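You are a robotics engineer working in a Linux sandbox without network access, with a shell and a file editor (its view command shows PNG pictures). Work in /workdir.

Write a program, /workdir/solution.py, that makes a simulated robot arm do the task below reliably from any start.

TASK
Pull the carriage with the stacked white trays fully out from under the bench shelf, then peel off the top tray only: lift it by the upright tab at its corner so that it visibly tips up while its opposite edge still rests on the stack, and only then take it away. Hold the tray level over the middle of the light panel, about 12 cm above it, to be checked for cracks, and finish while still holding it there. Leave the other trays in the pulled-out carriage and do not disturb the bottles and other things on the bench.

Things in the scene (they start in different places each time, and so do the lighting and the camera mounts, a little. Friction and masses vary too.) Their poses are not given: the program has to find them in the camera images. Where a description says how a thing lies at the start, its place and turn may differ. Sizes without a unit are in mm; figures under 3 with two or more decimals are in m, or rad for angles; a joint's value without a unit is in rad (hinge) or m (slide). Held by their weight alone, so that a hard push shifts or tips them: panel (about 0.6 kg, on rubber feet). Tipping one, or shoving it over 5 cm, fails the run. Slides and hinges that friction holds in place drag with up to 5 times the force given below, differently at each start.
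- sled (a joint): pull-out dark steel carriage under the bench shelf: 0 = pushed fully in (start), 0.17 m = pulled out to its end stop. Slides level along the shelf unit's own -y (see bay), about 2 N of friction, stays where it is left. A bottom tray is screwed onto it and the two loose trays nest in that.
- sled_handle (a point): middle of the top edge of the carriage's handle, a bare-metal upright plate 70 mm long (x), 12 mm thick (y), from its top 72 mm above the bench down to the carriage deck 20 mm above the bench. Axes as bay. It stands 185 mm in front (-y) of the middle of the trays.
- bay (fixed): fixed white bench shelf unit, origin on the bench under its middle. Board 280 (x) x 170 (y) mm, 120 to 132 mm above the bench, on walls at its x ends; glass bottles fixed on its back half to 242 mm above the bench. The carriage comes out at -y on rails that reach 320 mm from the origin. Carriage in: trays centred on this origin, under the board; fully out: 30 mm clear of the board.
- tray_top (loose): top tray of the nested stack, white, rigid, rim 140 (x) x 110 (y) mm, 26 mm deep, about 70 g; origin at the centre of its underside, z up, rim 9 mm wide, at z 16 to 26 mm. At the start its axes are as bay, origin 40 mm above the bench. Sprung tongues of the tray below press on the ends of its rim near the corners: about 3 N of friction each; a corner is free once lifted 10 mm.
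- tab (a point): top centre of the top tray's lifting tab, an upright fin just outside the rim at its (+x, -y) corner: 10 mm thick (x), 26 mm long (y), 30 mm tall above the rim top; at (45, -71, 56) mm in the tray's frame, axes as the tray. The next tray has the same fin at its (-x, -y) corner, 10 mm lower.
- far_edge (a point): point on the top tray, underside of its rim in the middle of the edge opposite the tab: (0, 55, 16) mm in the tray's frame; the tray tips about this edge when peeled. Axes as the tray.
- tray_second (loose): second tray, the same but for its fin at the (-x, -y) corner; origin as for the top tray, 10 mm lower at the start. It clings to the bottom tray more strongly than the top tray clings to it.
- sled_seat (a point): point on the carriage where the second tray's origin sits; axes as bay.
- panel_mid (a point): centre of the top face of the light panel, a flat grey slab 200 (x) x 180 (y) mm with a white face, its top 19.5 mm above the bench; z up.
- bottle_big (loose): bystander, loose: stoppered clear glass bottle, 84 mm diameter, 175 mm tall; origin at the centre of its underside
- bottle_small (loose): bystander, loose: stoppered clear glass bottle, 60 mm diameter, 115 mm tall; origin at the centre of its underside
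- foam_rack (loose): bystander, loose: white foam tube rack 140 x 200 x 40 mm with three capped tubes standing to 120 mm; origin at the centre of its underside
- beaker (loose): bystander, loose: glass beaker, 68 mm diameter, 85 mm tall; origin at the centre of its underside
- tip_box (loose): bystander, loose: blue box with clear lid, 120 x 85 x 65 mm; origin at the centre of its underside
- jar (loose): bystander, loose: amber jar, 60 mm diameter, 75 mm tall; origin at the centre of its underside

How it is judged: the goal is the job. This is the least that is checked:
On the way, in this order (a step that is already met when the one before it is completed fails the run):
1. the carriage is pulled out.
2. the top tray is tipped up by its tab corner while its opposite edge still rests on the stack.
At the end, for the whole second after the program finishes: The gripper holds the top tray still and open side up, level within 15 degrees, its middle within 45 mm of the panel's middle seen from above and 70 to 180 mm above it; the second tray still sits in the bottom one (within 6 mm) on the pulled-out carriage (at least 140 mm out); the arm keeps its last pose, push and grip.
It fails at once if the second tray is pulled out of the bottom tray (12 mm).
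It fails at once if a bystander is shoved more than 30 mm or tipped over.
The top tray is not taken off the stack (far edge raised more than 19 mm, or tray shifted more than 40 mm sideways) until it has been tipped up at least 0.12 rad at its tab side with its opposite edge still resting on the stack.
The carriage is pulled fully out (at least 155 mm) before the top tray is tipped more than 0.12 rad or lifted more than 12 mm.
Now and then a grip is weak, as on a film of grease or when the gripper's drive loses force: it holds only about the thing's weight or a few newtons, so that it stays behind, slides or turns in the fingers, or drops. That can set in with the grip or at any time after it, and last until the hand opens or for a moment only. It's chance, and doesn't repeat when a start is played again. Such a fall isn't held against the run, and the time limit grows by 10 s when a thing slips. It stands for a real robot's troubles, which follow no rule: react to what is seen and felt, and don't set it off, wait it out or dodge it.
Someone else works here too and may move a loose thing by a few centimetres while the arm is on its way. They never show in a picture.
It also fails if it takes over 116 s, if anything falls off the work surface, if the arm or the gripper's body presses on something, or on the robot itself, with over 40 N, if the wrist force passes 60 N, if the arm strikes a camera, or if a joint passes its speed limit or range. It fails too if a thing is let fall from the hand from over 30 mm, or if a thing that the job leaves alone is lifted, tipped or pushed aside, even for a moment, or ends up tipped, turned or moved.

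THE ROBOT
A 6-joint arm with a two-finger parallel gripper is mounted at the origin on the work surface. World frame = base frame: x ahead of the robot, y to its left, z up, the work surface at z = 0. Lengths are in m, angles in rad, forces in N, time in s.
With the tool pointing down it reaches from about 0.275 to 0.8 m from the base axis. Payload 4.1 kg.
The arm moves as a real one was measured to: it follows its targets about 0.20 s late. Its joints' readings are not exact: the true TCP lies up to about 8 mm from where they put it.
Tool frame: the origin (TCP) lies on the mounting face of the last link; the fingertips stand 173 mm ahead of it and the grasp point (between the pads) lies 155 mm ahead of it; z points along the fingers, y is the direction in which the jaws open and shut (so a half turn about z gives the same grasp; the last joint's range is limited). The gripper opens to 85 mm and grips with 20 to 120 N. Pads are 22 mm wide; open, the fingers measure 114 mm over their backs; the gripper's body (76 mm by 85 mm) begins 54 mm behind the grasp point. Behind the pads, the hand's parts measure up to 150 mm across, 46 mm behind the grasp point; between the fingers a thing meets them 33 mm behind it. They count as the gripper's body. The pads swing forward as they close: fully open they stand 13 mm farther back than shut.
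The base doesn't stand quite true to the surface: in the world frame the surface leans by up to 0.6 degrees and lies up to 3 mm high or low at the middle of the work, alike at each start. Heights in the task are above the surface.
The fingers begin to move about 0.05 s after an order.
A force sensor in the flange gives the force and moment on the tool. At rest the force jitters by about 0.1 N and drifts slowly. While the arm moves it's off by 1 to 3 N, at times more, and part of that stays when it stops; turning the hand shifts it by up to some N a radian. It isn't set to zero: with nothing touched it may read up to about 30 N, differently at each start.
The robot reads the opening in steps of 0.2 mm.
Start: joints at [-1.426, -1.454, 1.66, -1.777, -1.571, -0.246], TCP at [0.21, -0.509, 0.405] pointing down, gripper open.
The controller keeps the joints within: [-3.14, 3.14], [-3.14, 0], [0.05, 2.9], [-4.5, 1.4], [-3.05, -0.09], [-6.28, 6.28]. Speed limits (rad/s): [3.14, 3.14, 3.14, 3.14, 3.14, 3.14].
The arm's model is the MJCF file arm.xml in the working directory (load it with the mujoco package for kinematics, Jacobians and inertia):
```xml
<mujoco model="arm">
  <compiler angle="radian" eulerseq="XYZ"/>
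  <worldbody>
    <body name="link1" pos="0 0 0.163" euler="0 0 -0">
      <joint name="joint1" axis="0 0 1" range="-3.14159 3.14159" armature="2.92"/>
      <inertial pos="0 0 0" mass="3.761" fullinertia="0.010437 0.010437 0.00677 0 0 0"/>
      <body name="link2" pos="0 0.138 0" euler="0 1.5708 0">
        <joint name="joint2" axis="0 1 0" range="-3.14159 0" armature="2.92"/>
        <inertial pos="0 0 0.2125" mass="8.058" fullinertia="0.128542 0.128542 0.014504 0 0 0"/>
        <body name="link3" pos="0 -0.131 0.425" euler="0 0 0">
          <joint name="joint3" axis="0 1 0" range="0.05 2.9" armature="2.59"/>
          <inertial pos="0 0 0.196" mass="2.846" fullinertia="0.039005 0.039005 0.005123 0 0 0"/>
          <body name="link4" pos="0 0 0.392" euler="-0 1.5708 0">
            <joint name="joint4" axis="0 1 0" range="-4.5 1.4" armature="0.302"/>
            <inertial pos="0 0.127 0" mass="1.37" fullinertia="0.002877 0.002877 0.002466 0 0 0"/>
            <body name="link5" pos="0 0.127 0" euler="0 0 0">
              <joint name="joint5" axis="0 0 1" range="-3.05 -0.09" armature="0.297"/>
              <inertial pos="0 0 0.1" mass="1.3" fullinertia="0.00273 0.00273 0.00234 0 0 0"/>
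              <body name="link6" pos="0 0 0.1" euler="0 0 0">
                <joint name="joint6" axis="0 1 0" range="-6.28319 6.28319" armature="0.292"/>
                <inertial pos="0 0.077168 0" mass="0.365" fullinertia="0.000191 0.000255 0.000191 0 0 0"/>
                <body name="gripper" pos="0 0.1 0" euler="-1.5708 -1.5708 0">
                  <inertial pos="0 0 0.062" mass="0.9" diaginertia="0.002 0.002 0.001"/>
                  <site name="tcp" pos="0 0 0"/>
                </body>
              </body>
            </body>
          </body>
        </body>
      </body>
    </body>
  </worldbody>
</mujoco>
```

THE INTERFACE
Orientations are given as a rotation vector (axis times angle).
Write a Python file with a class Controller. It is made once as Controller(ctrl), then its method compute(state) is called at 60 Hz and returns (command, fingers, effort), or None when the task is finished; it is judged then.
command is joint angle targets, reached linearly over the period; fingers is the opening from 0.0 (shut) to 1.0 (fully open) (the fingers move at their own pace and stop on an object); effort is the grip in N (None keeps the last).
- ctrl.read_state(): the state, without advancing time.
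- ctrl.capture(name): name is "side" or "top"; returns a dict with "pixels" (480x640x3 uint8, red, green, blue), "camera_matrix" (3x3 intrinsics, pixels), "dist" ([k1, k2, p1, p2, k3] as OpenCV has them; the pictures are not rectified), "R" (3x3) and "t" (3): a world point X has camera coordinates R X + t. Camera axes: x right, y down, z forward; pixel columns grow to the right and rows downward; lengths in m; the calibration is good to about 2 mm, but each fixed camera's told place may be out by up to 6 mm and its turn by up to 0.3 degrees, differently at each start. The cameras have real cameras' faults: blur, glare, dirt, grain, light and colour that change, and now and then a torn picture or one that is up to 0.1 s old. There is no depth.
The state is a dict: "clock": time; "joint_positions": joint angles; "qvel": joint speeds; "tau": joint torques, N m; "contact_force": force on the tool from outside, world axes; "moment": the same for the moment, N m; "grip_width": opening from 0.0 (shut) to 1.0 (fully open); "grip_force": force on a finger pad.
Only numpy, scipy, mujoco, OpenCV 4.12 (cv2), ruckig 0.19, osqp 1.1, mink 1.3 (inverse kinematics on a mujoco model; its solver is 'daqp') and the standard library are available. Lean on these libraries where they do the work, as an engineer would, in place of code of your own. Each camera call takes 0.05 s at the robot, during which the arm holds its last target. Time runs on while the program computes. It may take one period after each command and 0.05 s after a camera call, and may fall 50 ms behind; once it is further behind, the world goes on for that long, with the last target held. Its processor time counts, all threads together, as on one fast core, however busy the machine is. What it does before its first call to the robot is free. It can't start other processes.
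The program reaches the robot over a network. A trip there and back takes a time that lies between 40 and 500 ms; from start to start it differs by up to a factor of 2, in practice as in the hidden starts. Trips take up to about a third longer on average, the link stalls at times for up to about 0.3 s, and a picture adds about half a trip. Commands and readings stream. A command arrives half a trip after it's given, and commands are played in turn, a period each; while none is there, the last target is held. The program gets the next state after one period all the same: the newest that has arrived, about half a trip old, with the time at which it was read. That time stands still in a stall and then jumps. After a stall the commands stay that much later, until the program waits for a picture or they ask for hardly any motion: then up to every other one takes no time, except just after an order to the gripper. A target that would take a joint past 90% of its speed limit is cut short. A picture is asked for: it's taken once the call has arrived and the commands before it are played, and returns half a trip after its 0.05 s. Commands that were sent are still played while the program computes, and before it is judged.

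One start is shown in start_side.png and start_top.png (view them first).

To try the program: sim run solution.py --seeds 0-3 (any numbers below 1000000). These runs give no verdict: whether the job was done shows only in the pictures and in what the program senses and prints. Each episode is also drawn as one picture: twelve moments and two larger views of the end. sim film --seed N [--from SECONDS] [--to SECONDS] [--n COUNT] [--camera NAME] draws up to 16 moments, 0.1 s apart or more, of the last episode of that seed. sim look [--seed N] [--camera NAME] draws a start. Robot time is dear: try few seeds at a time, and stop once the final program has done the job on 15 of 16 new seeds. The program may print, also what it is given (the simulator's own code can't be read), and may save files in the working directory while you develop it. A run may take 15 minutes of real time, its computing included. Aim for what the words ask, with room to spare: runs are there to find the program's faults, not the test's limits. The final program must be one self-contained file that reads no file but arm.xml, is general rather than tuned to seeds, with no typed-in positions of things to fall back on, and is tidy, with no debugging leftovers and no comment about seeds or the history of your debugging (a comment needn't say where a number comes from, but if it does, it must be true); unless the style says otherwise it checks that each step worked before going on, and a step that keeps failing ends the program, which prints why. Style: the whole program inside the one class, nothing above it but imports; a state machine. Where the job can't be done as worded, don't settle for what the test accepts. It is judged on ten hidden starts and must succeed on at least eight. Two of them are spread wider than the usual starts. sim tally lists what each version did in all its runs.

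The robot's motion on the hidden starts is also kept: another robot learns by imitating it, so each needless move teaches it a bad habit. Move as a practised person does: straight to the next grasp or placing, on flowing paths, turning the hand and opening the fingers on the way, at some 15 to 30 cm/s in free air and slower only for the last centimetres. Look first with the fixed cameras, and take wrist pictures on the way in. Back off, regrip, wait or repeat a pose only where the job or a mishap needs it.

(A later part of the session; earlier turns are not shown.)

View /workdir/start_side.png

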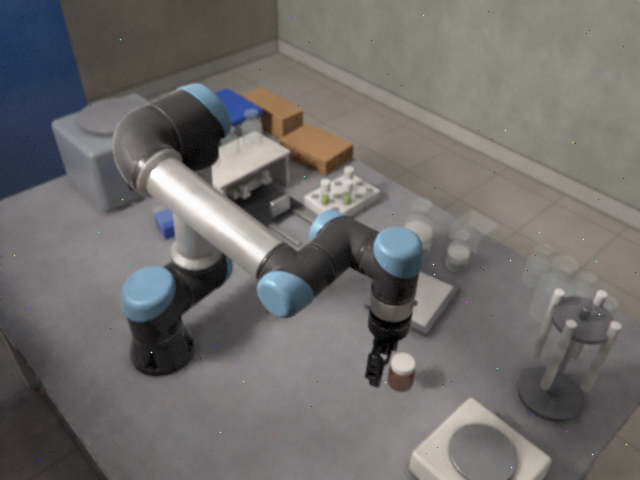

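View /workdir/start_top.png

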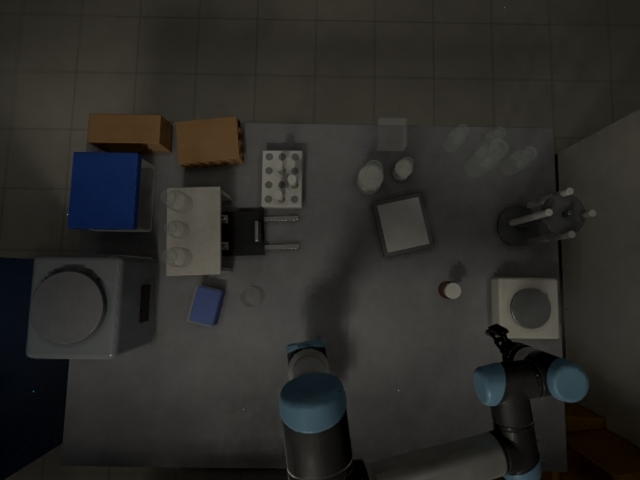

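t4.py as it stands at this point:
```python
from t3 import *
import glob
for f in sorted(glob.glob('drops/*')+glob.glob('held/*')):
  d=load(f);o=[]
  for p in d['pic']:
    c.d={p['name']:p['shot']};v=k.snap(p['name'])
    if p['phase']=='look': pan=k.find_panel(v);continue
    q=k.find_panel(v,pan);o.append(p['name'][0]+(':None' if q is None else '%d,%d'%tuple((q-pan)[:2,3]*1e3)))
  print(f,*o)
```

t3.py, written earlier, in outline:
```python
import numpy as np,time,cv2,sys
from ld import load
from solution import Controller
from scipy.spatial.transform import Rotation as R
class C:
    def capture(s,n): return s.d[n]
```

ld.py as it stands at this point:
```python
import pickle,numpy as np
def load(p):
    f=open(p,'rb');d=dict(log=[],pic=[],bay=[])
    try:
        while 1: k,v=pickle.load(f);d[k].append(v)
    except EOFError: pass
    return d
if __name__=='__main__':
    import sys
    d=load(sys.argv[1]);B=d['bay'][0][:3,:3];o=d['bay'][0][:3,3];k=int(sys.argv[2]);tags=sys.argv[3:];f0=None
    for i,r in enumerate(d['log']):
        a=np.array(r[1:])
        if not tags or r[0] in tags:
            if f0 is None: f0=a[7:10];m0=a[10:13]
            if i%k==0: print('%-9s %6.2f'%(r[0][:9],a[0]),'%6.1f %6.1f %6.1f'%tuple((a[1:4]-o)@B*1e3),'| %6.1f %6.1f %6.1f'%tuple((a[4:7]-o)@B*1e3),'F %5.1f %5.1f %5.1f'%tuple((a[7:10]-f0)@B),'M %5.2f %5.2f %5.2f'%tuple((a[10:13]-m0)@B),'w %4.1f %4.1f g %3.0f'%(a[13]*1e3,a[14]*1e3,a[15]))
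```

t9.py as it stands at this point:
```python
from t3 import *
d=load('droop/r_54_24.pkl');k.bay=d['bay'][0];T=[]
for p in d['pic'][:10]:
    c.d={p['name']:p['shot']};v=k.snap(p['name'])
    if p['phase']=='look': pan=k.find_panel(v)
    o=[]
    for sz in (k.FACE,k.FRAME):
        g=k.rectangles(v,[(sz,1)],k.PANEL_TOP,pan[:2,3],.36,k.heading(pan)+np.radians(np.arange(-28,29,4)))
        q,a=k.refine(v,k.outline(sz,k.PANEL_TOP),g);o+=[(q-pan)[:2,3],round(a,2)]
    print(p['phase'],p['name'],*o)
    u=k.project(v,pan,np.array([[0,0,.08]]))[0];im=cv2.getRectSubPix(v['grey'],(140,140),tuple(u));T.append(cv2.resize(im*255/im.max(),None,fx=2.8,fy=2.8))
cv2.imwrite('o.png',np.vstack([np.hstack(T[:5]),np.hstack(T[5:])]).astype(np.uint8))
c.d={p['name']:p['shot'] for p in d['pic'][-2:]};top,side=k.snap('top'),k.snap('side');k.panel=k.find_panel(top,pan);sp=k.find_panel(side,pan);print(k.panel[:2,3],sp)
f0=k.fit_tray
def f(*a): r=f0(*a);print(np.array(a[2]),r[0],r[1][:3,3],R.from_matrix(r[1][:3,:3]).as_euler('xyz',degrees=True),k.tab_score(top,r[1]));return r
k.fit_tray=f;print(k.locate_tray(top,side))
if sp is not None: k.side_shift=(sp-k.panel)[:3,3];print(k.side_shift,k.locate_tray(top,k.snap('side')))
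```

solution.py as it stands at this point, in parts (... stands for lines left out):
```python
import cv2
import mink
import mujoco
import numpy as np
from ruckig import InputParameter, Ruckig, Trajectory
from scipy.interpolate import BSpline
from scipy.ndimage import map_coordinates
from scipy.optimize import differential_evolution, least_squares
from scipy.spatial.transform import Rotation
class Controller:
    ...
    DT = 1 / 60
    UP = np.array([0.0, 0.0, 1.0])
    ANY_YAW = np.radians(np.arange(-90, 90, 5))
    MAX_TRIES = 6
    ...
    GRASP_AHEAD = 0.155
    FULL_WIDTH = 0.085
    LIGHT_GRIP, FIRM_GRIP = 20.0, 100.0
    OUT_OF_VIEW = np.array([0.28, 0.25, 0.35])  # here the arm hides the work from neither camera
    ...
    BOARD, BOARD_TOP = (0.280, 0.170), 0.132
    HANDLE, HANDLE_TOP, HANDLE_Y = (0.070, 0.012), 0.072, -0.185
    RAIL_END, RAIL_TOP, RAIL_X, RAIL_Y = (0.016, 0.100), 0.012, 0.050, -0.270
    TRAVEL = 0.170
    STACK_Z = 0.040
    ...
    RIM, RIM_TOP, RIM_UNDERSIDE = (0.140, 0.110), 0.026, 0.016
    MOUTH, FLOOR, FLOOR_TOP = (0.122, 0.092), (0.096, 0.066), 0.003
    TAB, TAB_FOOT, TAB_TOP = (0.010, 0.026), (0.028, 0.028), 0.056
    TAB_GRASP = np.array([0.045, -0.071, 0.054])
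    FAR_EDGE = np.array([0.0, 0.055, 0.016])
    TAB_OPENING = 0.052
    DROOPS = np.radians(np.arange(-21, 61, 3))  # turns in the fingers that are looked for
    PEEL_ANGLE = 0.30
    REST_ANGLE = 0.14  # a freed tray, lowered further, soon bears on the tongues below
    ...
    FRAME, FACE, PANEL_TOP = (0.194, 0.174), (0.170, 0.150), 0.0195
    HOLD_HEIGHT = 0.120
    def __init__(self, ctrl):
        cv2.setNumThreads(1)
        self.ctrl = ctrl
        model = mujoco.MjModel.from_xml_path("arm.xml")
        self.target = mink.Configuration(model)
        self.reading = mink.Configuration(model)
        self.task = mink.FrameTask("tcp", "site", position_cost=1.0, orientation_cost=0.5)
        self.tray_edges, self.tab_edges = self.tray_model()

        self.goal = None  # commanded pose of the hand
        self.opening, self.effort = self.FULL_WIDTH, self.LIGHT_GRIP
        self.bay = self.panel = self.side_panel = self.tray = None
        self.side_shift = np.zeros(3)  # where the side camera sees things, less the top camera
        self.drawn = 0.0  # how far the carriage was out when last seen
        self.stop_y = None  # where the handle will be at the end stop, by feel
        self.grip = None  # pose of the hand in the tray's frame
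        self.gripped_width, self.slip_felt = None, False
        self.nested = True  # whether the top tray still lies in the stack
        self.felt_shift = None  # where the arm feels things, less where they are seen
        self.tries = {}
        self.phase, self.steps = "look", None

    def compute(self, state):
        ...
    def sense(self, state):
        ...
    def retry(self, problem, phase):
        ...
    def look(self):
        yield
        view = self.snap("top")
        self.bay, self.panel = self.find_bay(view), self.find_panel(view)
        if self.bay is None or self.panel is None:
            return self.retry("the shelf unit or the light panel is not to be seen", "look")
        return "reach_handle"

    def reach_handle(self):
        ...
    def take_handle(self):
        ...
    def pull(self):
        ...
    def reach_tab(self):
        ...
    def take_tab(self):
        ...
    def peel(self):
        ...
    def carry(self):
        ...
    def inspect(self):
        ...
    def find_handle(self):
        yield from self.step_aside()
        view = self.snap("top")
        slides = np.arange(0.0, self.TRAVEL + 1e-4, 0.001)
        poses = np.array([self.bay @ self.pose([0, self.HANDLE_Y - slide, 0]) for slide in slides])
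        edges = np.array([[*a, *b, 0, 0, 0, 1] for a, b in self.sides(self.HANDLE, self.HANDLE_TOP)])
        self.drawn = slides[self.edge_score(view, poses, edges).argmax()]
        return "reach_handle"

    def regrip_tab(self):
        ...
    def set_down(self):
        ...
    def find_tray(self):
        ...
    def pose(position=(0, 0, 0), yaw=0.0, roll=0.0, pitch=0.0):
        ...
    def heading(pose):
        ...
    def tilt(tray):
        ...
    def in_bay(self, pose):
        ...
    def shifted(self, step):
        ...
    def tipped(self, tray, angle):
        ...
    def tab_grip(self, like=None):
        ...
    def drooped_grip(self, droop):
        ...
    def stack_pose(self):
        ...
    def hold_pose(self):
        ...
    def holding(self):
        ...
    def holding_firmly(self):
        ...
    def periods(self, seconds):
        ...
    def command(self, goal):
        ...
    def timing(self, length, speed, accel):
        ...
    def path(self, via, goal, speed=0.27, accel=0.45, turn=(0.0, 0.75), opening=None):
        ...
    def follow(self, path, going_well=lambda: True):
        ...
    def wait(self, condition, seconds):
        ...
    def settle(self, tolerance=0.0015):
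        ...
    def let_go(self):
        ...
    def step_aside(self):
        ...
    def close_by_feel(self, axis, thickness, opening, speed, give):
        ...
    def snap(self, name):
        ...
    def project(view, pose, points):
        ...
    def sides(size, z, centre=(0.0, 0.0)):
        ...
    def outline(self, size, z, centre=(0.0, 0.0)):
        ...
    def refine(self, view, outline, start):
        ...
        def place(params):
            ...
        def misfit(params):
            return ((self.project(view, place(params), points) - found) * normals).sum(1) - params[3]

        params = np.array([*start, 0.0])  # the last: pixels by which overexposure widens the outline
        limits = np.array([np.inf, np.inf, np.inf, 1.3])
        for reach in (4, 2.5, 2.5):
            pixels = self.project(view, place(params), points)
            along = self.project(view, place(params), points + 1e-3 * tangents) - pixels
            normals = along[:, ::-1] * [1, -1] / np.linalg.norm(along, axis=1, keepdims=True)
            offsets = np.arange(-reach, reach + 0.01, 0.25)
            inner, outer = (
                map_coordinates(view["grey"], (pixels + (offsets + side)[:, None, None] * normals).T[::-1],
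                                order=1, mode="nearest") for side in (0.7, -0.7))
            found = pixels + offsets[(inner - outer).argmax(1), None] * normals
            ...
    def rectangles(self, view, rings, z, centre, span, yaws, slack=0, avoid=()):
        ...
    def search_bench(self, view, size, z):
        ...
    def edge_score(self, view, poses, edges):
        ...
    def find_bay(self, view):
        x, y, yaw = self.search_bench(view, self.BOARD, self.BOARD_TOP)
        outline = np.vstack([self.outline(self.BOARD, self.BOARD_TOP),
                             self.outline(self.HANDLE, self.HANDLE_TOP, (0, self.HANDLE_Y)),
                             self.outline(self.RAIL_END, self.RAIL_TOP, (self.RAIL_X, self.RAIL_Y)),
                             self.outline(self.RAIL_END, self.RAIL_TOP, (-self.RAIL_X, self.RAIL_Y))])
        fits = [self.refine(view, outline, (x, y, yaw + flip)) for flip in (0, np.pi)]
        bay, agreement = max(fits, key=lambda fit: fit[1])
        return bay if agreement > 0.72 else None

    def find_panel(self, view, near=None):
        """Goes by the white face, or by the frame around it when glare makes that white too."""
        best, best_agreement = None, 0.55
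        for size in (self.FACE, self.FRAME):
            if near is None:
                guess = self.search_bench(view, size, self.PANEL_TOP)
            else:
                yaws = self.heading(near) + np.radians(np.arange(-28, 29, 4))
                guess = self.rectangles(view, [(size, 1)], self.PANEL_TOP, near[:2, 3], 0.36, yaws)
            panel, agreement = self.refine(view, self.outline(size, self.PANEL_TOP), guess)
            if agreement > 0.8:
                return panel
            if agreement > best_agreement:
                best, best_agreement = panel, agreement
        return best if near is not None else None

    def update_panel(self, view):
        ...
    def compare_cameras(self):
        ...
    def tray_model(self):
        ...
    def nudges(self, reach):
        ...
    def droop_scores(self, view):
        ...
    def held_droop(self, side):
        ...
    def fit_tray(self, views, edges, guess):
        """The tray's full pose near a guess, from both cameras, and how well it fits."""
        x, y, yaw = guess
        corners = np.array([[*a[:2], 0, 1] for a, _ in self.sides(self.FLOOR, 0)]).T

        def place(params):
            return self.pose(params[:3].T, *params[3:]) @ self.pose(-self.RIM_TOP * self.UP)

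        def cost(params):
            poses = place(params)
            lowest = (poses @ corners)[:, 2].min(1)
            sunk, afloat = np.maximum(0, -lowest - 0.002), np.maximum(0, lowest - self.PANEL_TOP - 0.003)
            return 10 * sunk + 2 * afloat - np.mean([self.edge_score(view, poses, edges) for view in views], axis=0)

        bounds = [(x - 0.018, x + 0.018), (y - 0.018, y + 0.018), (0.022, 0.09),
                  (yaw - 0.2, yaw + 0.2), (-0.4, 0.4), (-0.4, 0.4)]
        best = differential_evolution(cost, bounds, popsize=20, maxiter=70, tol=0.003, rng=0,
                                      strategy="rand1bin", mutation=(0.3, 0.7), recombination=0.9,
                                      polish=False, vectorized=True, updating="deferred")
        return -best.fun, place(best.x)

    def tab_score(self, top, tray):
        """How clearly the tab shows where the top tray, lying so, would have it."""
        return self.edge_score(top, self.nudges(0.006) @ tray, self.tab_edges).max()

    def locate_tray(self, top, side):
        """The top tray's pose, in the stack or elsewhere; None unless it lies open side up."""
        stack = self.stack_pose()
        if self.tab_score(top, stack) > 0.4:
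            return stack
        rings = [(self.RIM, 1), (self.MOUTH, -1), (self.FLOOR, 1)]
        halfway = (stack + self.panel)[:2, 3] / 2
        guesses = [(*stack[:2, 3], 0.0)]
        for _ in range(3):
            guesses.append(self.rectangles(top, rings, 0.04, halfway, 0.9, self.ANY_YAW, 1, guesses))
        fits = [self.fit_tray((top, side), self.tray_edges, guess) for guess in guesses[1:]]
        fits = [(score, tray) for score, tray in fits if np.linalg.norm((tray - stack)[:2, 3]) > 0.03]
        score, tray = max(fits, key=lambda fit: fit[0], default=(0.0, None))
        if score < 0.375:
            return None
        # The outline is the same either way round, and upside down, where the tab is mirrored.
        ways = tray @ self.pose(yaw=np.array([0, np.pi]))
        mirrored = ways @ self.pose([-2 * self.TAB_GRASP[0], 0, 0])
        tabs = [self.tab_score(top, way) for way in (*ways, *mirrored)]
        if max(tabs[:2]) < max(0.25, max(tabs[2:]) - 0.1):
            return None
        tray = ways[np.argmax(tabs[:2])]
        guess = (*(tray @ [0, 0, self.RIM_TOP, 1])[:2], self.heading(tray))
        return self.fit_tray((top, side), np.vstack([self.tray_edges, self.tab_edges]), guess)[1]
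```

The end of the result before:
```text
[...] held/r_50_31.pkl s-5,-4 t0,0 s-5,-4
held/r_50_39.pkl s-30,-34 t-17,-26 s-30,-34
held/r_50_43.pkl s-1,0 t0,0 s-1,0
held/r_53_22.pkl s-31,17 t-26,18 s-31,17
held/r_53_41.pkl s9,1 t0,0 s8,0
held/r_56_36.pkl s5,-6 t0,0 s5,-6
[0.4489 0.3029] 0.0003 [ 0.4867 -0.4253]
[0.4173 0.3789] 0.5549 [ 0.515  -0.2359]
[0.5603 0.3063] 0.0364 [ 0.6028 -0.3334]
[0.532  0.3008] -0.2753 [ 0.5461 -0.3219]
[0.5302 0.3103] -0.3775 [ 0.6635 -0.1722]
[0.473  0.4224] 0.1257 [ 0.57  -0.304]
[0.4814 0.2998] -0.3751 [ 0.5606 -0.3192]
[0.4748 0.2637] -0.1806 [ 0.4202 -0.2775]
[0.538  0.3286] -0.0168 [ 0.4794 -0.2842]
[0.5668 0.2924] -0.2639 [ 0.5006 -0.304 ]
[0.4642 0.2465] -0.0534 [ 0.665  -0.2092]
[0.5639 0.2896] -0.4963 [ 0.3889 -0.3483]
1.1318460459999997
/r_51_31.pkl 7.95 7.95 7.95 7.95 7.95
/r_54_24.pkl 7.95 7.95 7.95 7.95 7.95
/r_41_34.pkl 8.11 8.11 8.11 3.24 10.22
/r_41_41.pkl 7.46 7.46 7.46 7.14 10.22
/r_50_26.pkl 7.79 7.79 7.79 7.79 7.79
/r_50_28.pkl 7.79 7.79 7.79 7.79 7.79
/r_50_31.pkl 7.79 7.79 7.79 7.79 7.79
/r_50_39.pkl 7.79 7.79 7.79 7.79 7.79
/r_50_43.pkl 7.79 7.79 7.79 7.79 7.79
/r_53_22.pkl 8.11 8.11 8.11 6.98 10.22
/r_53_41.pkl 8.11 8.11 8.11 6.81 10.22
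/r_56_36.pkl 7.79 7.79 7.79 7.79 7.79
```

```bash
cd /workdir; python - <<'E'
s=open('solution.py').read()
a="""            if agreement > 0.8:
                return panel
            if agreement > best_agreement:
                best, best_agreement = panel, agreement
        return best if near is not None else None
"""
assert a in s
s=s.replace(a,"""            if agreement > needed:
                best, needed = panel, agreement + 0.05
            if needed >= 1:
                break
        return best
""").replace("best, best_agreement = None, 0.55","best, needed = None, 0.75 if near is None else 0.55")
open('solution.py','w').write(s)
E
python t4.py | grep -E '56_31|61_23|53_21'; cat > t10.py <<'E'
from t3 import *
import glob
f0=k.fit_tray
def f(*a):
    r=f0(*a);print('    ',r[1][:3,3],'both %.2f top %.2f'%(r[0],k.edge_score(a[0][0],r[1][None],k.tray_edges)[0]));return r
k.fit_tray=f
for fn in ['droop/r_54_24.pkl','droop/r_51_31.pkl','held/r_41_34.pkl']+[f'drops/r_{x}.pkl' for x in '61_23 54_23 53_32 53_21 54_33 46_25'.split()]:
    d=load(fn);k.bay=d['bay'][0];k.side_shift=np.zeros(3);c.d={'top':d['pic'][0]['shot']};k.panel=k.find_panel(k.snap('top'));k.side_panel=None
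    S=[p for p in d['pic'] if p['phase']=='reach_tab'] or [p for p in d['pic'] if p['name']=='side'][-1:]
    c.d={'side':S[0]['shot']};k.side_panel=k.find_panel(k.snap('side'),k.panel)
    P=[p for p in d['pic'] if p['phase']=='find_tray'][:2] or d['pic'][-2:];c.d={p['name']:p['shot'] for p in P};k.compare_cameras()
    print(fn,k.side_shift);print(k.locate_tray(k.snap('top'),k.snap('side')) is not None)
E
python t10.py
```

```text
drops/r_53_21.pkl s-20,17 t-21,15 s-20,18 t-21,16 s-29,13 t-21,16 s-20,17 t-21,16 s-20,17 t-21,16 s-20,17
drops/r_56_31.pkl s-5,-5 t0,0 t0,0 s-5,-5 s-14,-11
drops/r_61_23.pkl s10,2 t0,0 t:None s4,-5 t:None s5,-5 t:None s5,-5 t0,0 s5,-5 t:None s5,-5 t:None s4,-5
droop/r_54_24.pkl [-0.018 -0.004  0.   ]
     [ 0.416 -0.239  0.018] both 0.37 top 0.57
     [ 0.553 -0.051  0.011] both 0.31 top 0.33
     [0.324 0.36  0.021] both 0.32 top 0.35
False
droop/r_51_31.pkl [0.004 0.001 0.   ]
     [ 0.401 -0.27   0.018] both 0.53 top 0.56
     [0.835 0.047 0.021] both 0.35 top 0.41
     [0.734 0.062 0.02 ] both 0.37 top 0.42
     [ 0.401 -0.27   0.018] both 0.52 top 0.56
True
held/r_41_34.pkl [-0.005 -0.003  0.   ]
     [ 0.487 -0.221  0.014] both 0.49 top 0.52
     [0.76  0.093 0.021] both 0.29 top 0.29
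     [0.754 0.043 0.019] both 0.33 top 0.33
     [ 0.487 -0.22   0.015] both 0.51 top 0.51
True
drops/r_61_23.pkl [0.01  0.002 0.   ]
     [ 0.528 -0.283  0.011] both 0.44 top 0.42
     [ 0.813 -0.01   0.024] both 0.30 top 0.30
     [0.82  0.026 0.02 ] both 0.33 top 0.35
     [ 0.528 -0.283  0.012] both 0.42 top 0.42
True
drops/r_54_23.pkl [ 0.002 -0.015  0.   ]
     [ 0.39  -0.296  0.001] both 0.46 top 0.53
     [0.847 0.097 0.031] both 0.28 top 0.27
     [0.78  0.027 0.015] both 0.37 top 0.39
False
drops/r_53_32.pkl [-0.001  0.004  0.   ]
     [ 0.502 -0.361  0.012] both 0.40 top 0.42
     [0.763 0.119 0.036] both 0.28 top 0.31
     [0.827 0.112 0.039] both 0.26 top 0.27
False
drops/r_53_21.pkl [0.    0.001 0.   ]
     [ 0.409 -0.389  0.002] both 0.51 top 0.57
     [0.831 0.057 0.02 ] both 0.32 top 0.35
     [0.82  0.096 0.036] both 0.28 top 0.32
     [ 0.409 -0.389  0.001] both 0.49 top 0.57
True
drops/r_54_33.pkl [-0.003 -0.004  0.   ]
     [ 0.512 -0.399  0.013] both 0.53 top 0.53
     [0.297 0.37  0.023] both 0.29 top 0.41
     [0.819 0.014 0.013] both 0.30 top 0.36
     [ 0.512 -0.399  0.013] both 0.54 top 0.53
True
drops/r_46_25.pkl [-0.006  0.006  0.   ]
     [ 0.65  -0.211  0.019] both 0.50 top 0.55
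     [0.819 0.093 0.023] both 0.26 top 0.31
     [0.86  0.074 0.03 ] both 0.30 top 0.34
     [ 0.65  -0.211  0.019] both 0.50 top 0.56
True
```

```bash
cd /workdir; python - <<'E'
s=open('solution.py').read()
def rep(a,b):
    global s
    assert s.count(a)==1,a
    s=s.replace(a,b)
rep("""        view = self.snap("top")
        self.bay, self.panel = self.find_bay(view), self.find_panel(view)
""","""        self.first_view = self.snap("top")
        self.bay, self.panel = self.find_bay(self.first_view), self.find_panel(self.first_view)
""")
rep("self.bay = self.panel = self.side_panel","self.first_view = self.bay = self.panel = self.side_panel")
rep("""        fits = [(score, tray) for score, tray in fits if np.linalg.norm((tray - stack)[:2, 3]) > 0.03]
""","""        fits = [(score, tray) for score, tray in fits
                if np.linalg.norm((tray - stack)[:2, 3]) > 0.03 and self.is_new(top, tray)]
""")
rep("score < 0.375","score < 0.35")
rep("    def locate_tray","""    def is_new(self, top, tray):
        \"\"\"Whether a tray's edges show at this pose, where none did at the start.\"\"\"
        now, then = (self.edge_score(view, tray[None], self.tray_edges) for view in (top, self.first_view))
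        return now > then + 0.15

    def locate_tray""")
open('solution.py','w').write(s)
E
sed -i "s/k.panel=k.find_panel(k.snap('top'));k.side_panel=None/k.first_view=k.snap('top');k.panel=k.find_panel(k.first_view)/" t10.py; python t10.py | grep -v '^  ' | paste - -; cat solution.py | head -330; awk 'length>100' solution.py
```

```text
droop/r_54_24.pkl [-0.018 -0.004  0.   ]	True
droop/r_51_31.pkl [0.004 0.001 0.   ]	True
held/r_41_34.pkl [-0.005 -0.003  0.   ]	True
drops/r_61_23.pkl [0.01  0.002 0.   ]	True
drops/r_54_23.pkl [ 0.002 -0.015  0.   ]	False
drops/r_53_32.pkl [-0.001  0.004  0.   ]	False
drops/r_53_21.pkl [0.    0.001 0.   ]	True
drops/r_54_33.pkl [-0.003 -0.004  0.   ]	True
drops/r_46_25.pkl [-0.006  0.006  0.   ]	True
import cv2
import mink
import mujoco
import numpy as np
from ruckig import InputParameter, Ruckig, Trajectory
from scipy.interpolate import BSpline
from scipy.ndimage import map_coordinates
from scipy.optimize import differential_evolution, least_squares
from scipy.spatial.transform import Rotation


class Controller:
    """Pulls out the carriage, peels off the top tray and holds it over the light panel.

    A state machine: each state is a generator that yields once per control period and
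    returns the name of the next state. When all goes well they run in this order:

        look, reach_handle, take_handle, pull, reach_tab, take_tab, peel, carry, inspect

    Mishaps lead through find_handle, regrip_tab, set_down and find_tray.
    Poses are 4x4 matrices, lengths are in metres, and "the hand" is its grasp point.
    """

    DT = 1 / 60
    UP = np.array([0.0, 0.0, 1.0])
    ANY_YAW = np.radians(np.arange(-90, 90, 5))
    MAX_TRIES = 6

    # Hand
    GRASP_AHEAD = 0.155
    FULL_WIDTH = 0.085
    LIGHT_GRIP, FIRM_GRIP = 20.0, 100.0
    OUT_OF_VIEW = np.array([0.28, 0.25, 0.35])  # here the arm hides the work from neither camera

    # Shelf unit and carriage, in the bay's frame
    BOARD, BOARD_TOP = (0.280, 0.170), 0.132
    HANDLE, HANDLE_TOP, HANDLE_Y = (0.070, 0.012), 0.072, -0.185
    RAIL_END, RAIL_TOP, RAIL_X, RAIL_Y = (0.016, 0.100), 0.012, 0.050, -0.270
    TRAVEL = 0.170
    STACK_Z = 0.040

    # Top tray, in its own frame
    RIM, RIM_TOP, RIM_UNDERSIDE = (0.140, 0.110), 0.026, 0.016
    MOUTH, FLOOR, FLOOR_TOP = (0.122, 0.092), (0.096, 0.066), 0.003
    TAB, TAB_FOOT, TAB_TOP = (0.010, 0.026), (0.028, 0.028), 0.056
    TAB_GRASP = np.array([0.045, -0.071, 0.054])
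    FAR_EDGE = np.array([0.0, 0.055, 0.016])
    TAB_OPENING = 0.052
    DROOPS = np.radians(np.arange(-21, 61, 3))  # turns in the fingers that are looked for
    PEEL_ANGLE = 0.30
    REST_ANGLE = 0.14  # a freed tray, lowered further, soon bears on the tongues below

    # Light panel
    FRAME, FACE, PANEL_TOP = (0.194, 0.174), (0.170, 0.150), 0.0195
    HOLD_HEIGHT = 0.120

    def __init__(self, ctrl):
        cv2.setNumThreads(1)
        self.ctrl = ctrl
        model = mujoco.MjModel.from_xml_path("arm.xml")
        self.target = mink.Configuration(model)
        self.reading = mink.Configuration(model)
        self.task = mink.FrameTask("tcp", "site", position_cost=1.0, orientation_cost=0.5)
        self.tray_edges, self.tab_edges = self.tray_model()

        self.goal = None  # commanded pose of the hand
        self.opening, self.effort = self.FULL_WIDTH, self.LIGHT_GRIP
        self.first_view = self.bay = self.panel = self.side_panel = self.tray = None
        self.side_shift = np.zeros(3)  # where the side camera sees things, less the top camera
        self.drawn = 0.0  # how far the carriage was out when last seen
        self.stop_y = None  # where the handle will be at the end stop, by feel
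        self.grip = None  # pose of the hand in the tray's frame
        self.gripped_width, self.slip_felt = None, False
        self.nested = True  # whether the top tray still lies in the stack
        self.felt_shift = None  # where the arm feels things, less where they are seen
        self.tries = {}
        self.phase, self.steps = "look", None

    def compute(self, state):
        self.sense(state)
        while self.phase != "finished":
            if self.steps is None:
                self.steps = getattr(self, self.phase)()
            try:
                next(self.steps)
                return self.target.q, self.opening / self.FULL_WIDTH, self.effort
            except StopIteration as end:
                self.phase, self.steps = end.value, None
        return None

    def sense(self, state):
        self.reading.update(np.array(state["joint_positions"]))
        tcp = self.reading.get_transform_frame_to_world("tcp", "site").as_matrix()
        self.hand = tcp @ self.pose([0, 0, self.GRASP_AHEAD])
        self.force = np.array(state["contact_force"])
        self.moment = np.array(state["moment"])
        self.width = state["grip_width"] * self.FULL_WIDTH
        self.pad_force = state["grip_force"]
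        if self.gripped_width is not None and abs(self.width - self.gripped_width) > 0.0003:
            self.slip_felt = True
        if self.goal is None:
            self.target.update(self.reading.q)
            self.goal = self.hand

    def retry(self, problem, phase):
        """Names the state that deals with a problem, or ends the run if it keeps recurring."""
        self.tries[problem] = self.tries.get(problem, 0) + 1
        if self.tries[problem] >= self.MAX_TRIES:
            print(f"Giving up after {self.MAX_TRIES} tries: {problem}.")
            return "finished"
        print(f"Trying again: {problem}.")
        return phase

    # ------------------------------------------------------------------ states of the job

    def look(self):
        yield
        self.first_view = self.snap("top")
        self.bay, self.panel = self.find_bay(self.first_view), self.find_panel(self.first_view)
        if self.bay is None or self.panel is None:
            return self.retry("the shelf unit or the light panel is not to be seen", "look")
        return "reach_handle"

    def reach_handle(self):
        """Comes down a little in front of the handle, so that closing draws the carriage out."""
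        ahead = min(0.012, self.TRAVEL - self.drawn)
        goal = self.bay @ self.pose([0, self.HANDLE_Y - self.drawn - ahead, self.HANDLE_TOP - 0.012],
                                    roll=np.pi)
        spot = goal[:3, 3]
        via = [spot + 0.19 * self.UP, spot + 0.095 * self.UP]
        yield from self.follow(self.path(via, goal, opening=0.068))
        yield from self.settle()
        return "take_handle"

    def take_handle(self):
        """Leaves the handle some play: clamped, it would bind the arm against the rails."""
        hand_y, thickness = self.in_bay(self.goal)[1], self.HANDLE[1]
        offset = yield from self.close_by_feel(self.bay[:3, 1], thickness, thickness + 0.0015,
                                               speed=0.05, give=(-0.02, 0.0))
        if self.width > thickness + 0.006:
            return self.retry("the fingers do not close around the handle", "find_handle")
        self.stop_y = hand_y + offset - (self.TRAVEL - self.drawn)
        return "pull"

    def pull(self):
        """Pulls briskly to where the end stop is due, then creeps on until it is felt."""
        inward = self.bay[:3, 1]
        stroke = (self.stop_y - self.in_bay(self.goal)[1]) * inward
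        drag = []
        for _ in self.follow(self.path([], self.shifted(stroke), speed=0.17)):
            drag.append(self.force @ inward)
            yield
        limit = np.median(drag[len(drag) // 2:]) + 6.0
        for _ in range(self.periods(7.0)):
            hand_y = self.in_bay(self.hand)[1]
            handle_y = hand_y + (self.width - self.HANDLE[1]) / 2
            if self.force @ inward > limit and handle_y < self.stop_y + 0.005:
                self.tray = self.bay @ self.pose([0, handle_y - self.HANDLE_Y, self.STACK_Z])
                return "reach_tab"
            if self.width > 0.025 or hand_y < self.stop_y - 0.012:
                break
            # The target never runs far ahead of the arm, which bounds the push on the stop.
            if hand_y - self.in_bay(self.goal)[1] < 0.0025:
                self.command(self.shifted(-0.004 * self.DT * inward))
            yield
        return self.retry("the carriage does not come to its end stop", "find_handle")

    def reach_tab(self):
        self.opening = self.TAB_OPENING
        self.grip = self.tab_grip()
        goal = self.tray @ self.grip
        here, spot = self.goal[:3, 3], goal[:3, 3]
        via = [here + 0.05 * self.UP, here + 0.08 * self.UP, spot + 0.05 * self.UP]
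        yield from self.follow(self.path(via, goal, speed=0.16, turn=(0.12, 0.85)))
        self.side_panel = self.find_panel(self.snap("side"), self.panel)
        yield from self.settle()
        return "take_tab"

    def take_tab(self):
        first = self.felt_shift is None
        yield from self.close_by_feel(self.tray[:3, 0], self.TAB[0], 0.0, speed=0.03,
                                      give=(-0.02, 0.02) if first else (0.0, 0.0))
        self.tray = self.goal @ np.linalg.inv(self.grip)
        if first:
            self.felt_shift = self.tray[:3, 3] - self.stack_pose()[:3, 3]
        if self.width > 2 * self.TAB[0]:
            self.tray = self.tray @ self.pose(0.008 * self.UP)
            return self.retry("the fingers close on the tab's foot", "regrip_tab")
        self.effort = self.FIRM_GRIP
        yield
        if first:
            self.compare_cameras()
        yield from self.wait(self.holding_firmly, 0.3 if first else 1.0)
        if not self.holding():
            return self.retry("the fingers miss the tab", "find_tray")
        if not self.holding_firmly():
            return self.retry("the grip on the tab is weak", "regrip_tab")
        return "peel" if self.nested else "carry"

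    def peel(self):
        """Swings the tab up about the tray's far edge.

        The tab rises so far that, if it is still in the fingers, the tray must have tipped.
        """
        arc = [(self.tipped(self.tray, share * self.PEEL_ANGLE) @ self.grip, 0.0)
               for share in self.timing(self.PEEL_ANGLE, 0.35, 1.0)]
        yield from self.follow(arc, self.holding_firmly)
        yield from self.settle(0.005)
        if not self.holding_firmly():
            return self.retry("the tab slips from the fingers", "regrip_tab")
        return "carry"

    def carry(self):
        self.gripped_width, self.slip_felt = self.width, False
        goal = self.hold_pose() @ self.grip
        here, spot = self.goal[:3, 3], goal[:3, 3]
        crest = spot[2] + min(0.04, 0.2 * np.linalg.norm((spot - here)[:2]))
        rise = (crest - here[2]) * self.UP
        via = [here + 0.55 * rise, here + rise, [*spot[:2], crest]]
        yield from self.follow(self.path(via, goal, accel=0.25, turn=(0.12, 0.65)), self.holding)
        yield from self.settle()
        return "inspect"

    def inspect(self):
        """Checks that the tray is held firmly, level and over the panel's middle."""
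        if self.holding():
            view = self.snap("side")
            droop = self.held_droop(view)
            self.update_panel(view)
            yield
        if not self.holding():
            return self.retry("the tray has dropped", "find_tray")
        self.grip = self.drooped_grip(droop)
        if -self.grip[2, 2] < np.cos(np.radians(25)) or not self.holding_firmly():
            return self.retry("the tray hangs badly in the fingers", "set_down")
        goal = self.hold_pose() @ self.grip
        if droop == 0 and np.linalg.norm((goal - self.goal)[:3, 3]) < 0.015:
            print("Done: the top tray is held level over the light panel.")
            return "finished"
        yield from self.follow(self.path([], goal, speed=0.1, accel=0.25, turn=(0.0, 1.0)))
        yield from self.settle()
        return self.retry("the tray was not level over the panel's middle", "inspect")

    # ------------------------------------------------------------------ states for mishaps

    def find_handle(self):
        yield from self.step_aside()
        view = self.snap("top")
        slides = np.arange(0.0, self.TRAVEL + 1e-4, 0.001)
        poses = np.array([self.bay @ self.pose([0, self.HANDLE_Y - slide, 0]) for slide in slides])
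        edges = np.array([[*a, *b, 0, 0, 0, 1] for a, b in self.sides(self.HANDLE, self.HANDLE_TOP)])
        self.drawn = slides[self.edge_score(view, poses, edges).argmax()]
        return "reach_handle"

    def regrip_tab(self):
        """Takes a fresh hold; a tray tipped up in the fingers is first laid back on its tongues."""
        flat = self.tipped(self.tray, -self.tilt(self.tray))
        lowered = self.tipped(flat, self.REST_ANGLE) @ self.grip
        if self.nested and self.holding() and self.goal[2, 3] > lowered[2, 3]:
            self.tray = self.tipped(flat, self.REST_ANGLE / 2)
            yield from self.follow(self.path([], lowered, speed=0.06, turn=(0.0, 1.0)))
            yield from self.settle(0.003)
        yield from self.let_go()
        yield from self.follow(self.path([], self.tray @ self.grip, speed=0.08, turn=(0.0, 1.0)))
        yield from self.settle(0.003)
        return "take_tab"

    def set_down(self):
        """Draws the tray down onto the panel in slack fingers, in which it turns flat."""
        flat = self.hold_pose()
        flat[2, 3] = self.PANEL_TOP + 0.006
        goal = flat @ self.tab_grip(like=self.grip)
        via = [goal[:3, 3] + 0.07 * self.UP + 0.04 * flat[:3, 1]]
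        yield from self.follow(self.path(via, goal, speed=0.08, accel=0.25, turn=(0.0, 0.4),
                                         opening=self.TAB[0] - 0.0005))
        yield from self.settle(0.004)
        return "find_tray"

    def find_tray(self):
        yield from self.step_aside()
        top, side = self.snap("top"), self.snap("side")
        self.update_panel(top)
        seen = self.locate_tray(top, side)
        if seen is None:
            return self.retry("the tray is not to be found open side up", "find_tray")
        self.nested = np.linalg.norm((seen - self.stack_pose())[:3, 3]) < 0.02
        self.tray = self.pose(self.felt_shift) @ seen
        self.grip = self.tab_grip(like=np.linalg.inv(self.tray) @ self.goal)
        goal = self.tray @ self.grip
        spot = goal[:3, 3]
        via = [[*spot[:2], self.goal[2, 3]], spot + 0.12 * self.tray[:3, 2], spot + 0.05 * self.tray[:3, 2]]
        yield from self.follow(self.path(via, goal, accel=0.25, turn=(0.0, 0.6)))
        yield from self.settle()
        return "take_tab"

    # ------------------------------------------------------------------ geometry

    @staticmethod
    def pose(position=(0, 0, 0), yaw=0.0, roll=0.0, pitch=0.0):
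        """One pose, or a stack of them if the arguments are arrays."""
        angles = np.stack(np.broadcast_arrays(roll, pitch, yaw), axis=-1)
        shape = np.broadcast_shapes(angles.shape, np.shape(position))[:-1]
        matrix = np.tile(np.eye(4), (*shape, 1, 1))
        matrix[..., :3, :3] = Rotation.from_euler("xyz", angles).as_matrix()
        matrix[..., :3, 3] = position
        return matrix

    @staticmethod
    def heading(pose):
        return np.arctan2(pose[1, 0], pose[0, 0])

    @staticmethod
    def tilt(tray):
        """The angle by which a tray's tab side stands higher than its far side."""
        return -np.arcsin(tray[2, 1])

    def in_bay(self, pose):
        return (pose[:3, 3] - self.bay[:3, 3]) @ self.bay[:3, :3]

    def shifted(self, step):
        return self.pose(step) @ self.goal

    def tipped(self, tray, angle):
        """A tray's pose with its tab side raised by angle about its far edge."""
        return tray @ self.pose(self.FAR_EDGE, roll=-angle) @ self.pose(-self.FAR_EDGE)

    def tab_grip(self, like=None):
        """The hand's pose on the tab, in the tray's frame: of the two, the one nearer to like."""
        side = -1 if like is None or like[0, 1] < 0 else 1
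        return self.pose(self.TAB_GRASP, yaw=side * np.pi / 2, roll=np.pi)
        goal = self.bay @ self.pose([0, self.HANDLE_Y - self.drawn - ahead, self.HANDLE_TOP - 0.012],
        edges = np.array([[*a, *b, 0, 0, 0, 1] for a, b in self.sides(self.HANDLE, self.HANDLE_TOP)])
        via = [[*spot[:2], self.goal[2, 3]], spot + 0.12 * self.tray[:3, 2], spot + 0.05 * self.tray[:3, 2]]
        poses = self.pose(np.stack([np.interp(shares * along[-1], along, c) for c in curve.T], axis=1))
        poses[:, :3, :3] = Rotation.from_rotvec(np.outer(blend, twist)).as_matrix() @ self.goal[:3, :3]
        yield from self.wait(lambda: np.linalg.norm((self.hand - self.goal) * scale) < tolerance, 2.0)
                    offset = np.sign(push) * max(0.0, (self.width + width_before) / 2 - thickness) / 2
            return ((self.project(view, place(params), points) - found) * normals).sum(1) - params[3]
        params = np.array([*start, 0.0])  # the last: pixels by which overexposure widens the outline
                map_coordinates(view["grey"], (pixels + (offsets + side)[:, None, None] * normals).T[::-1],
        normals = along[..., ::-1] * [1, -1] / (np.linalg.norm(along, axis=-1, keepdims=True) + 1e-6)
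        found = cv2.remap(view["edges"], pixels, None, cv2.INTER_LINEAR).reshape(*a.shape[:2], -1, 2)
                             self.outline(self.RAIL_END, self.RAIL_TOP, (-self.RAIL_X, self.RAIL_Y))])
        trays = self.pose(-self.felt_shift) @ self.goal @ np.linalg.inv(self.drooped_grip(self.DROOPS))
            sunk, afloat = np.maximum(0, -lowest - 0.002), np.maximum(0, lowest - self.PANEL_TOP - 0.003)
            return 10 * sunk + 2 * afloat - np.mean([self.edge_score(view, poses, edges) for view in views], axis=0)
        now, then = (self.edge_score(view, tray[None], self.tray_edges) for view in (top, self.first_view))
            guesses.append(self.rectangles(top, rings, 0.04, halfway, 0.9, self.ANY_YAW, 1, guesses))
```

```bash
cd /workdir; python - <<'E'
from ld import load
import glob,numpy as np
for f in ['held/r_41_34.pkl','drops/r_53_38.pkl']:
    L=load(f)['log']
    for i in range(1,len(L)):
        if L[i][0]=='regrip_tab' and L[i-1][0]=='take_tab':
            print(f,[(round(r[1],1),round(r[15]*1e3,1),round(r[16])) for r in L[i-64:i+40:8]])
for f in sorted(glob.glob('held/*')+glob.glob('drops/*')):
    d=load(f);B=d['bay'][0][:3,:3];A=np.array([r[1:] for r in d['log'] if r[0]=='carry'][:130]);m=(A[:,10:13]@B)[:,0];z=A[:,9]
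    print(f,'Mx swing %.2f  Fz dip %.1f'%(m[20:50].max()-m[:110].min(),np.median(z[-15:])-z.min()))
E
```

```text
held/r_41_34.pkl [(14.4, 33.7, 0), (14.6, 29.9, 0), (14.7, 25.8, 0), (14.8, 22.9, 0), (15.0, 17.7, 1), (15.1, 14.4, 2), (15.9, 10.2, 4), (16.0, 10.2, 4), (16.1, 10.2, 4), (16.2, 10.2, 4), (16.3, 10.2, 4), (16.6, 10.2, 4), (16.7, 27.1, 0)]
held/r_41_34.pkl [(18.6, 14.0, 0), (18.8, 10.1, 8), (18.9, 9.6, 19), (19.0, 9.6, 19), (19.1, 10.1, 3), (19.3, 10.1, 3), (19.4, 10.1, 3), (19.6, 10.1, 3), (19.7, 10.1, 3), (19.8, 10.1, 3), (20.0, 10.1, 3), (20.1, 10.1, 3), (20.2, 23.4, 0)]
held/r_41_34.pkl [(47.3, 14.4, 0), (47.4, 10.4, 2), (47.6, 9.6, 20), (47.7, 9.7, 9), (47.8, 9.9, 4), (48.0, 9.9, 4), (48.1, 9.9, 4), (48.2, 9.9, 4), (48.3, 9.9, 4), (48.5, 9.9, 4), (48.6, 9.9, 4), (48.8, 9.9, 4), (48.9, 23.0, 0)]
drops/r_53_38.pkl [(34.2, 13.8, 0), (34.4, 10.1, 18), (34.5, 9.9, 13), (34.7, 9.9, 5), (34.7, 10.1, 3), (34.9, 10.1, 3), (35.1, 10.1, 3), (35.2, 10.1, 3), (35.3, 10.1, 3), (35.4, 10.1, 3), (35.6, 10.1, 3), (35.7, 10.1, 3), (35.8, 10.1, 3)]
drops/r_44_38.pkl Mx swing 0.42  Fz dip 3.6
drops/r_46_25.pkl Mx swing 0.92  Fz dip 3.5
drops/r_53_21.pkl Mx swing 0.81  Fz dip 4.4
drops/r_53_32.pkl Mx swing 0.72  Fz dip 2.4
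drops/r_53_38.pkl Mx swing 0.56  Fz dip 3.3
drops/r_54_23.pkl Mx swing 0.68  Fz dip 3.0
drops/r_54_33.pkl Mx swing 0.71  Fz dip 2.2
drops/r_56_29.pkl Mx swing 0.84  Fz dip 2.3
drops/r_56_31.pkl Mx swing 0.88  Fz dip 3.4
drops/r_57_29.pkl Mx swing 0.78  Fz dip 2.4
drops/r_61_23.pkl Mx swing 0.49  Fz dip 1.5
held/r_41_34.pkl Mx swing 0.65  Fz dip 3.4
held/r_41_41.pkl Mx swing 0.38  Fz dip 2.0
held/r_50_26.pkl Mx swing 1.26  Fz dip 2.1
held/r_50_28.pkl Mx swing 1.10  Fz dip 2.2
held/r_50_31.pkl Mx swing 0.70  Fz dip 3.3
held/r_50_39.pkl Mx swing 0.60  Fz dip 3.0
held/r_50_43.pkl Mx swing 0.82  Fz dip 2.4
held/r_53_22.pkl Mx swing 0.60  Fz dip 1.9
held/r_53_41.pkl Mx swing 0.50  Fz dip 2.2
held/r_56_36.pkl Mx swing 1.06  Fz dip 3.2
```

```bash
cd /workdir; python - <<'E'
s=open('solution.py').read()
def rep(a,b):
    global s
    assert s.count(a)==1,a
    s=s.replace(a,b)
rep("0.3 if first else 1.0","0.4 if first else 1.2")
rep("""        ahead = min(0.012, self.TRAVEL - self.drawn)
        goal = self.bay @ self.pose([0, self.HANDLE_Y - self.drawn - ahead, self.HANDLE_TOP - 0.012],
                                    roll=np.pi)
""","""        hand_y = self.HANDLE_Y - min(self.drawn + 0.012, self.TRAVEL)
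        goal = self.bay @ self.pose([0, hand_y, self.HANDLE_TOP - 0.012], roll=np.pi)
""")
rep("""        edges = np.array([[*a, *b, 0, 0, 0, 1] for a, b in self.sides(self.HANDLE, self.HANDLE_TOP)])
""","""        sides = self.sides(self.HANDLE, self.HANDLE_TOP)
        edges = np.array([[*a, *b, 0, 0, 0, 1] for a, b in sides])
""")
rep("""        spot = goal[:3, 3]
        via = [[*spot[:2], self.goal[2, 3]], spot + 0.12 * self.tray[:3, 2], spot + 0.05 * self.tray[:3, 2]]
""","""        spot, normal = goal[:3, 3], self.tray[:3, 2]
        via = [[*spot[:2], self.goal[2, 3]], spot + 0.12 * normal, spot + 0.05 * normal]
""")
rep("""        poses = self.pose(np.stack([np.interp(shares * along[-1], along, c) for c in curve.T], axis=1))
        poses[:, :3, :3] = Rotation.from_rotvec(np.outer(blend, twist)).as_matrix() @ self.goal[:3, :3]
""","""        poses = self.pose(np.array([np.interp(shares * along[-1], along, c) for c in curve.T]).T)
        turns = Rotation.from_rotvec(np.outer(blend, twist)).as_matrix()
        poses[:, :3, :3] = turns @ self.goal[:3, :3]
""")
rep("""        yield from self.wait(lambda: np.linalg.norm((self.hand - self.goal) * scale) < tolerance, 2.0)
""","""        yield from self.wait(lambda: np.linalg.norm((self.hand - self.goal) * scale) < tolerance,
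                             2.0)
""")
rep("""                    offset = np.sign(push) * max(0.0, (self.width + width_before) / 2 - thickness) / 2
""","""                    touch_width = (self.width + width_before) / 2
                    offset = np.sign(push) * max(0.0, touch_width - thickness) / 2
""")
rep("""            return ((self.project(view, place(params), points) - found) * normals).sum(1) - params[3]

        params = np.array([*start, 0.0])  # the last: pixels by which overexposure widens the outline
""","""            gaps = self.project(view, place(params), points) - found
            return (gaps * normals).sum(1) - params[3]

        params = np.array([*start, 0.0])  # the last is the bloom of overexposure, in pixels
""")
rep("""            inner, outer = (
                map_coordinates(view["grey"], (pixels + (offsets + side)[:, None, None] * normals).T[::-1],
                                order=1, mode="nearest") for side in (0.7, -0.7))
""","""            lines = pixels + offsets[:, None, None] * normals
            inner, outer = (map_coordinates(view["grey"], (lines + side * normals).T[::-1],
                                            order=1, mode="nearest") for side in (0.7, -0.7))
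""")
rep("""        normals = along[..., ::-1] * [1, -1] / (np.linalg.norm(along, axis=-1, keepdims=True) + 1e-6)
""","""        lengths = np.linalg.norm(along, axis=-1, keepdims=True) + 1e-6
        normals = along[..., ::-1] * [1, -1] / lengths
""")
rep("""cv2.INTER_LINEAR).reshape(*a.shape[:2], -1, 2)
        match = (found.mean(2) * normals)""","""cv2.INTER_LINEAR)
        match = (found.reshape(*a.shape[:2], -1, 2).mean(2) * normals)""")
i=s.index("        outline = np.vstack([self.outline(self.BOARD");j=s.index("        fits = [self.refine(view, outline")
s=s[:i]+"""        rails = [self.outline(self.RAIL_END, self.RAIL_TOP, (side * self.RAIL_X, self.RAIL_Y))
                 for side in (-1, 1)]
        outline = np.vstack([self.outline(self.BOARD, self.BOARD_TOP),
                             self.outline(self.HANDLE, self.HANDLE_TOP, (0, self.HANDLE_Y)), *rails])
"""+s[j:]
rep("""        trays = self.pose(-self.felt_shift) @ self.goal @ np.linalg.inv(self.drooped_grip(self.DROOPS))
""","""        trays = self.shifted(-self.felt_shift) @ np.linalg.inv(self.drooped_grip(self.DROOPS))
""")
rep("""            sunk, afloat = np.maximum(0, -lowest - 0.002), np.maximum(0, lowest - self.PANEL_TOP - 0.003)
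            return 10 * sunk + 2 * afloat - np.mean([self.edge_score(view, poses, edges) for view in views], axis=0)
""","""            sunk = np.maximum(0, -lowest - 0.002)
            afloat = np.maximum(0, lowest - self.PANEL_TOP - 0.003)
            fit = np.mean([self.edge_score(view, poses, edges) for view in views], axis=0)
            return 10 * sunk + 2 * afloat - fit
""")
rep("""        now, then = (self.edge_score(view, tray[None], self.tray_edges) for view in (top, self.first_view))
""","""        now, then = (self.edge_score(view, tray[None], self.tray_edges)[0]
                     for view in (top, self.first_view))
""")
rep("""            guesses.append(self.rectangles(top, rings, 0.04, halfway, 0.9, self.ANY_YAW, 1, guesses))
""","""            guesses.append(self.rectangles(top, rings, 0.04, halfway, 0.9, self.ANY_YAW,
                                           slack=1, avoid=guesses))
""")
rep("The tray's full pose near a guess, from both cameras, and how well it fits.","How well the tray fits both cameras' pictures near a guess, and its full pose there.")
rep("""        self.gripped_width, self.slip_felt = None, False
""","""        self.gripped_width, self.slip_felt = None, False  # a slip changes the width
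""")
open('solution.py','w').write(s)
E
python t10.py | grep -v '^  ' | paste - - | cut -f2 | xargs; sim run solution.py --seeds 100-107
```

```text
True True True True False False True True True
seed 100: ran (26.07 s, 0.14 s of it while the program computed)
  peaks (forces smoothed over 0.04 s; joint_speed as a share of its limit): {'wrist_N': 27.14, 'joint_speed': 0.52}
  printed:
    Done: the top tray is held level over the light panel.
seed 101: ran (25.12 s, 0.15 s of it while the program computed)
  peaks (forces smoothed over 0.04 s; joint_speed as a share of its limit): {'wrist_N': 25.25, 'joint_speed': 0.55}
  printed:
    Done: the top tray is held level over the light panel.
seed 102: ran (26.5 s, 0.14 s of it while the program computed)
  peaks (forces smoothed over 0.04 s; joint_speed as a share of its limit): {'wrist_N': 25.64, 'joint_speed': 0.53}; upsets: ['panel was moved 26 mm at 20.7 s']
  printed:
    Trying again: the tray was not level over the panel's middle.
    Done: the top tray is held level over the light panel.
seed 103: ran (25.93 s, 0.15 s of it while the program computed)
  peaks (forces smoothed over 0.04 s; joint_speed as a share of its limit): {'wrist_N': 34.48, 'joint_speed': 0.53}; upsets: ['panel was moved 18 mm at 8.4 s']
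  printed:
    Done: the top tray is held level over the light panel.
seed 104: ran (25.66 s, 0.16 s of it while the program computed)
  peaks (forces smoothed over 0.04 s; joint_speed as a share of its limit): {'wrist_N': 26.18, 'joint_speed': 0.56}
  printed:
    Done: the top tray is held level over the light panel.
seed 105: ran (25.37 s, 0.12 s of it while the program computed)
  peaks (forces smoothed over 0.04 s; joint_speed as a share of its limit): {'wrist_N': 26.05, 'joint_speed': 0.54}; upsets: ['panel was moved 29 mm at 8.4 s']
  printed:
    Trying again: the tray was not level over the panel's middle.
    Done: the top tray is held level over the light panel.
seed 106: ran (25.22 s, 0.22 s of it while the program computed)
  peaks (forces smoothed over 0.04 s; joint_speed as a share of its limit): {'wrist_N': 30.73, 'joint_speed': 0.54}
  printed:
    Done: the top tray is held level over the light panel.
seed 107: ran (22.58 s, 0.12 s of it while the program computed)
  peaks (forces smoothed over 0.04 s; joint_speed as a share of its limit): {'wrist_N': 21.29, 'joint_speed': 0.53}
  printed:
    Done: the top tray is held level over the light panel.
seed 100 drawn, picture: /workdir/pics/film_54_100.png
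seed 101 drawn, picture: /workdir/pics/film_54_101.png
seed 102 drawn, picture: /workdir/pics/film_54_102.png
seed 103 drawn, picture: /workdir/pics/film_54_103.png
seed 104 drawn, picture: /workdir/pics/film_54_104.png
seed 105 drawn, picture: /workdir/pics/film_54_105.png
seed 106 drawn, picture: /workdir/pics/film_54_106.png
seed 107 drawn, picture: /workdir/pics/film_54_107.png
8 run
```

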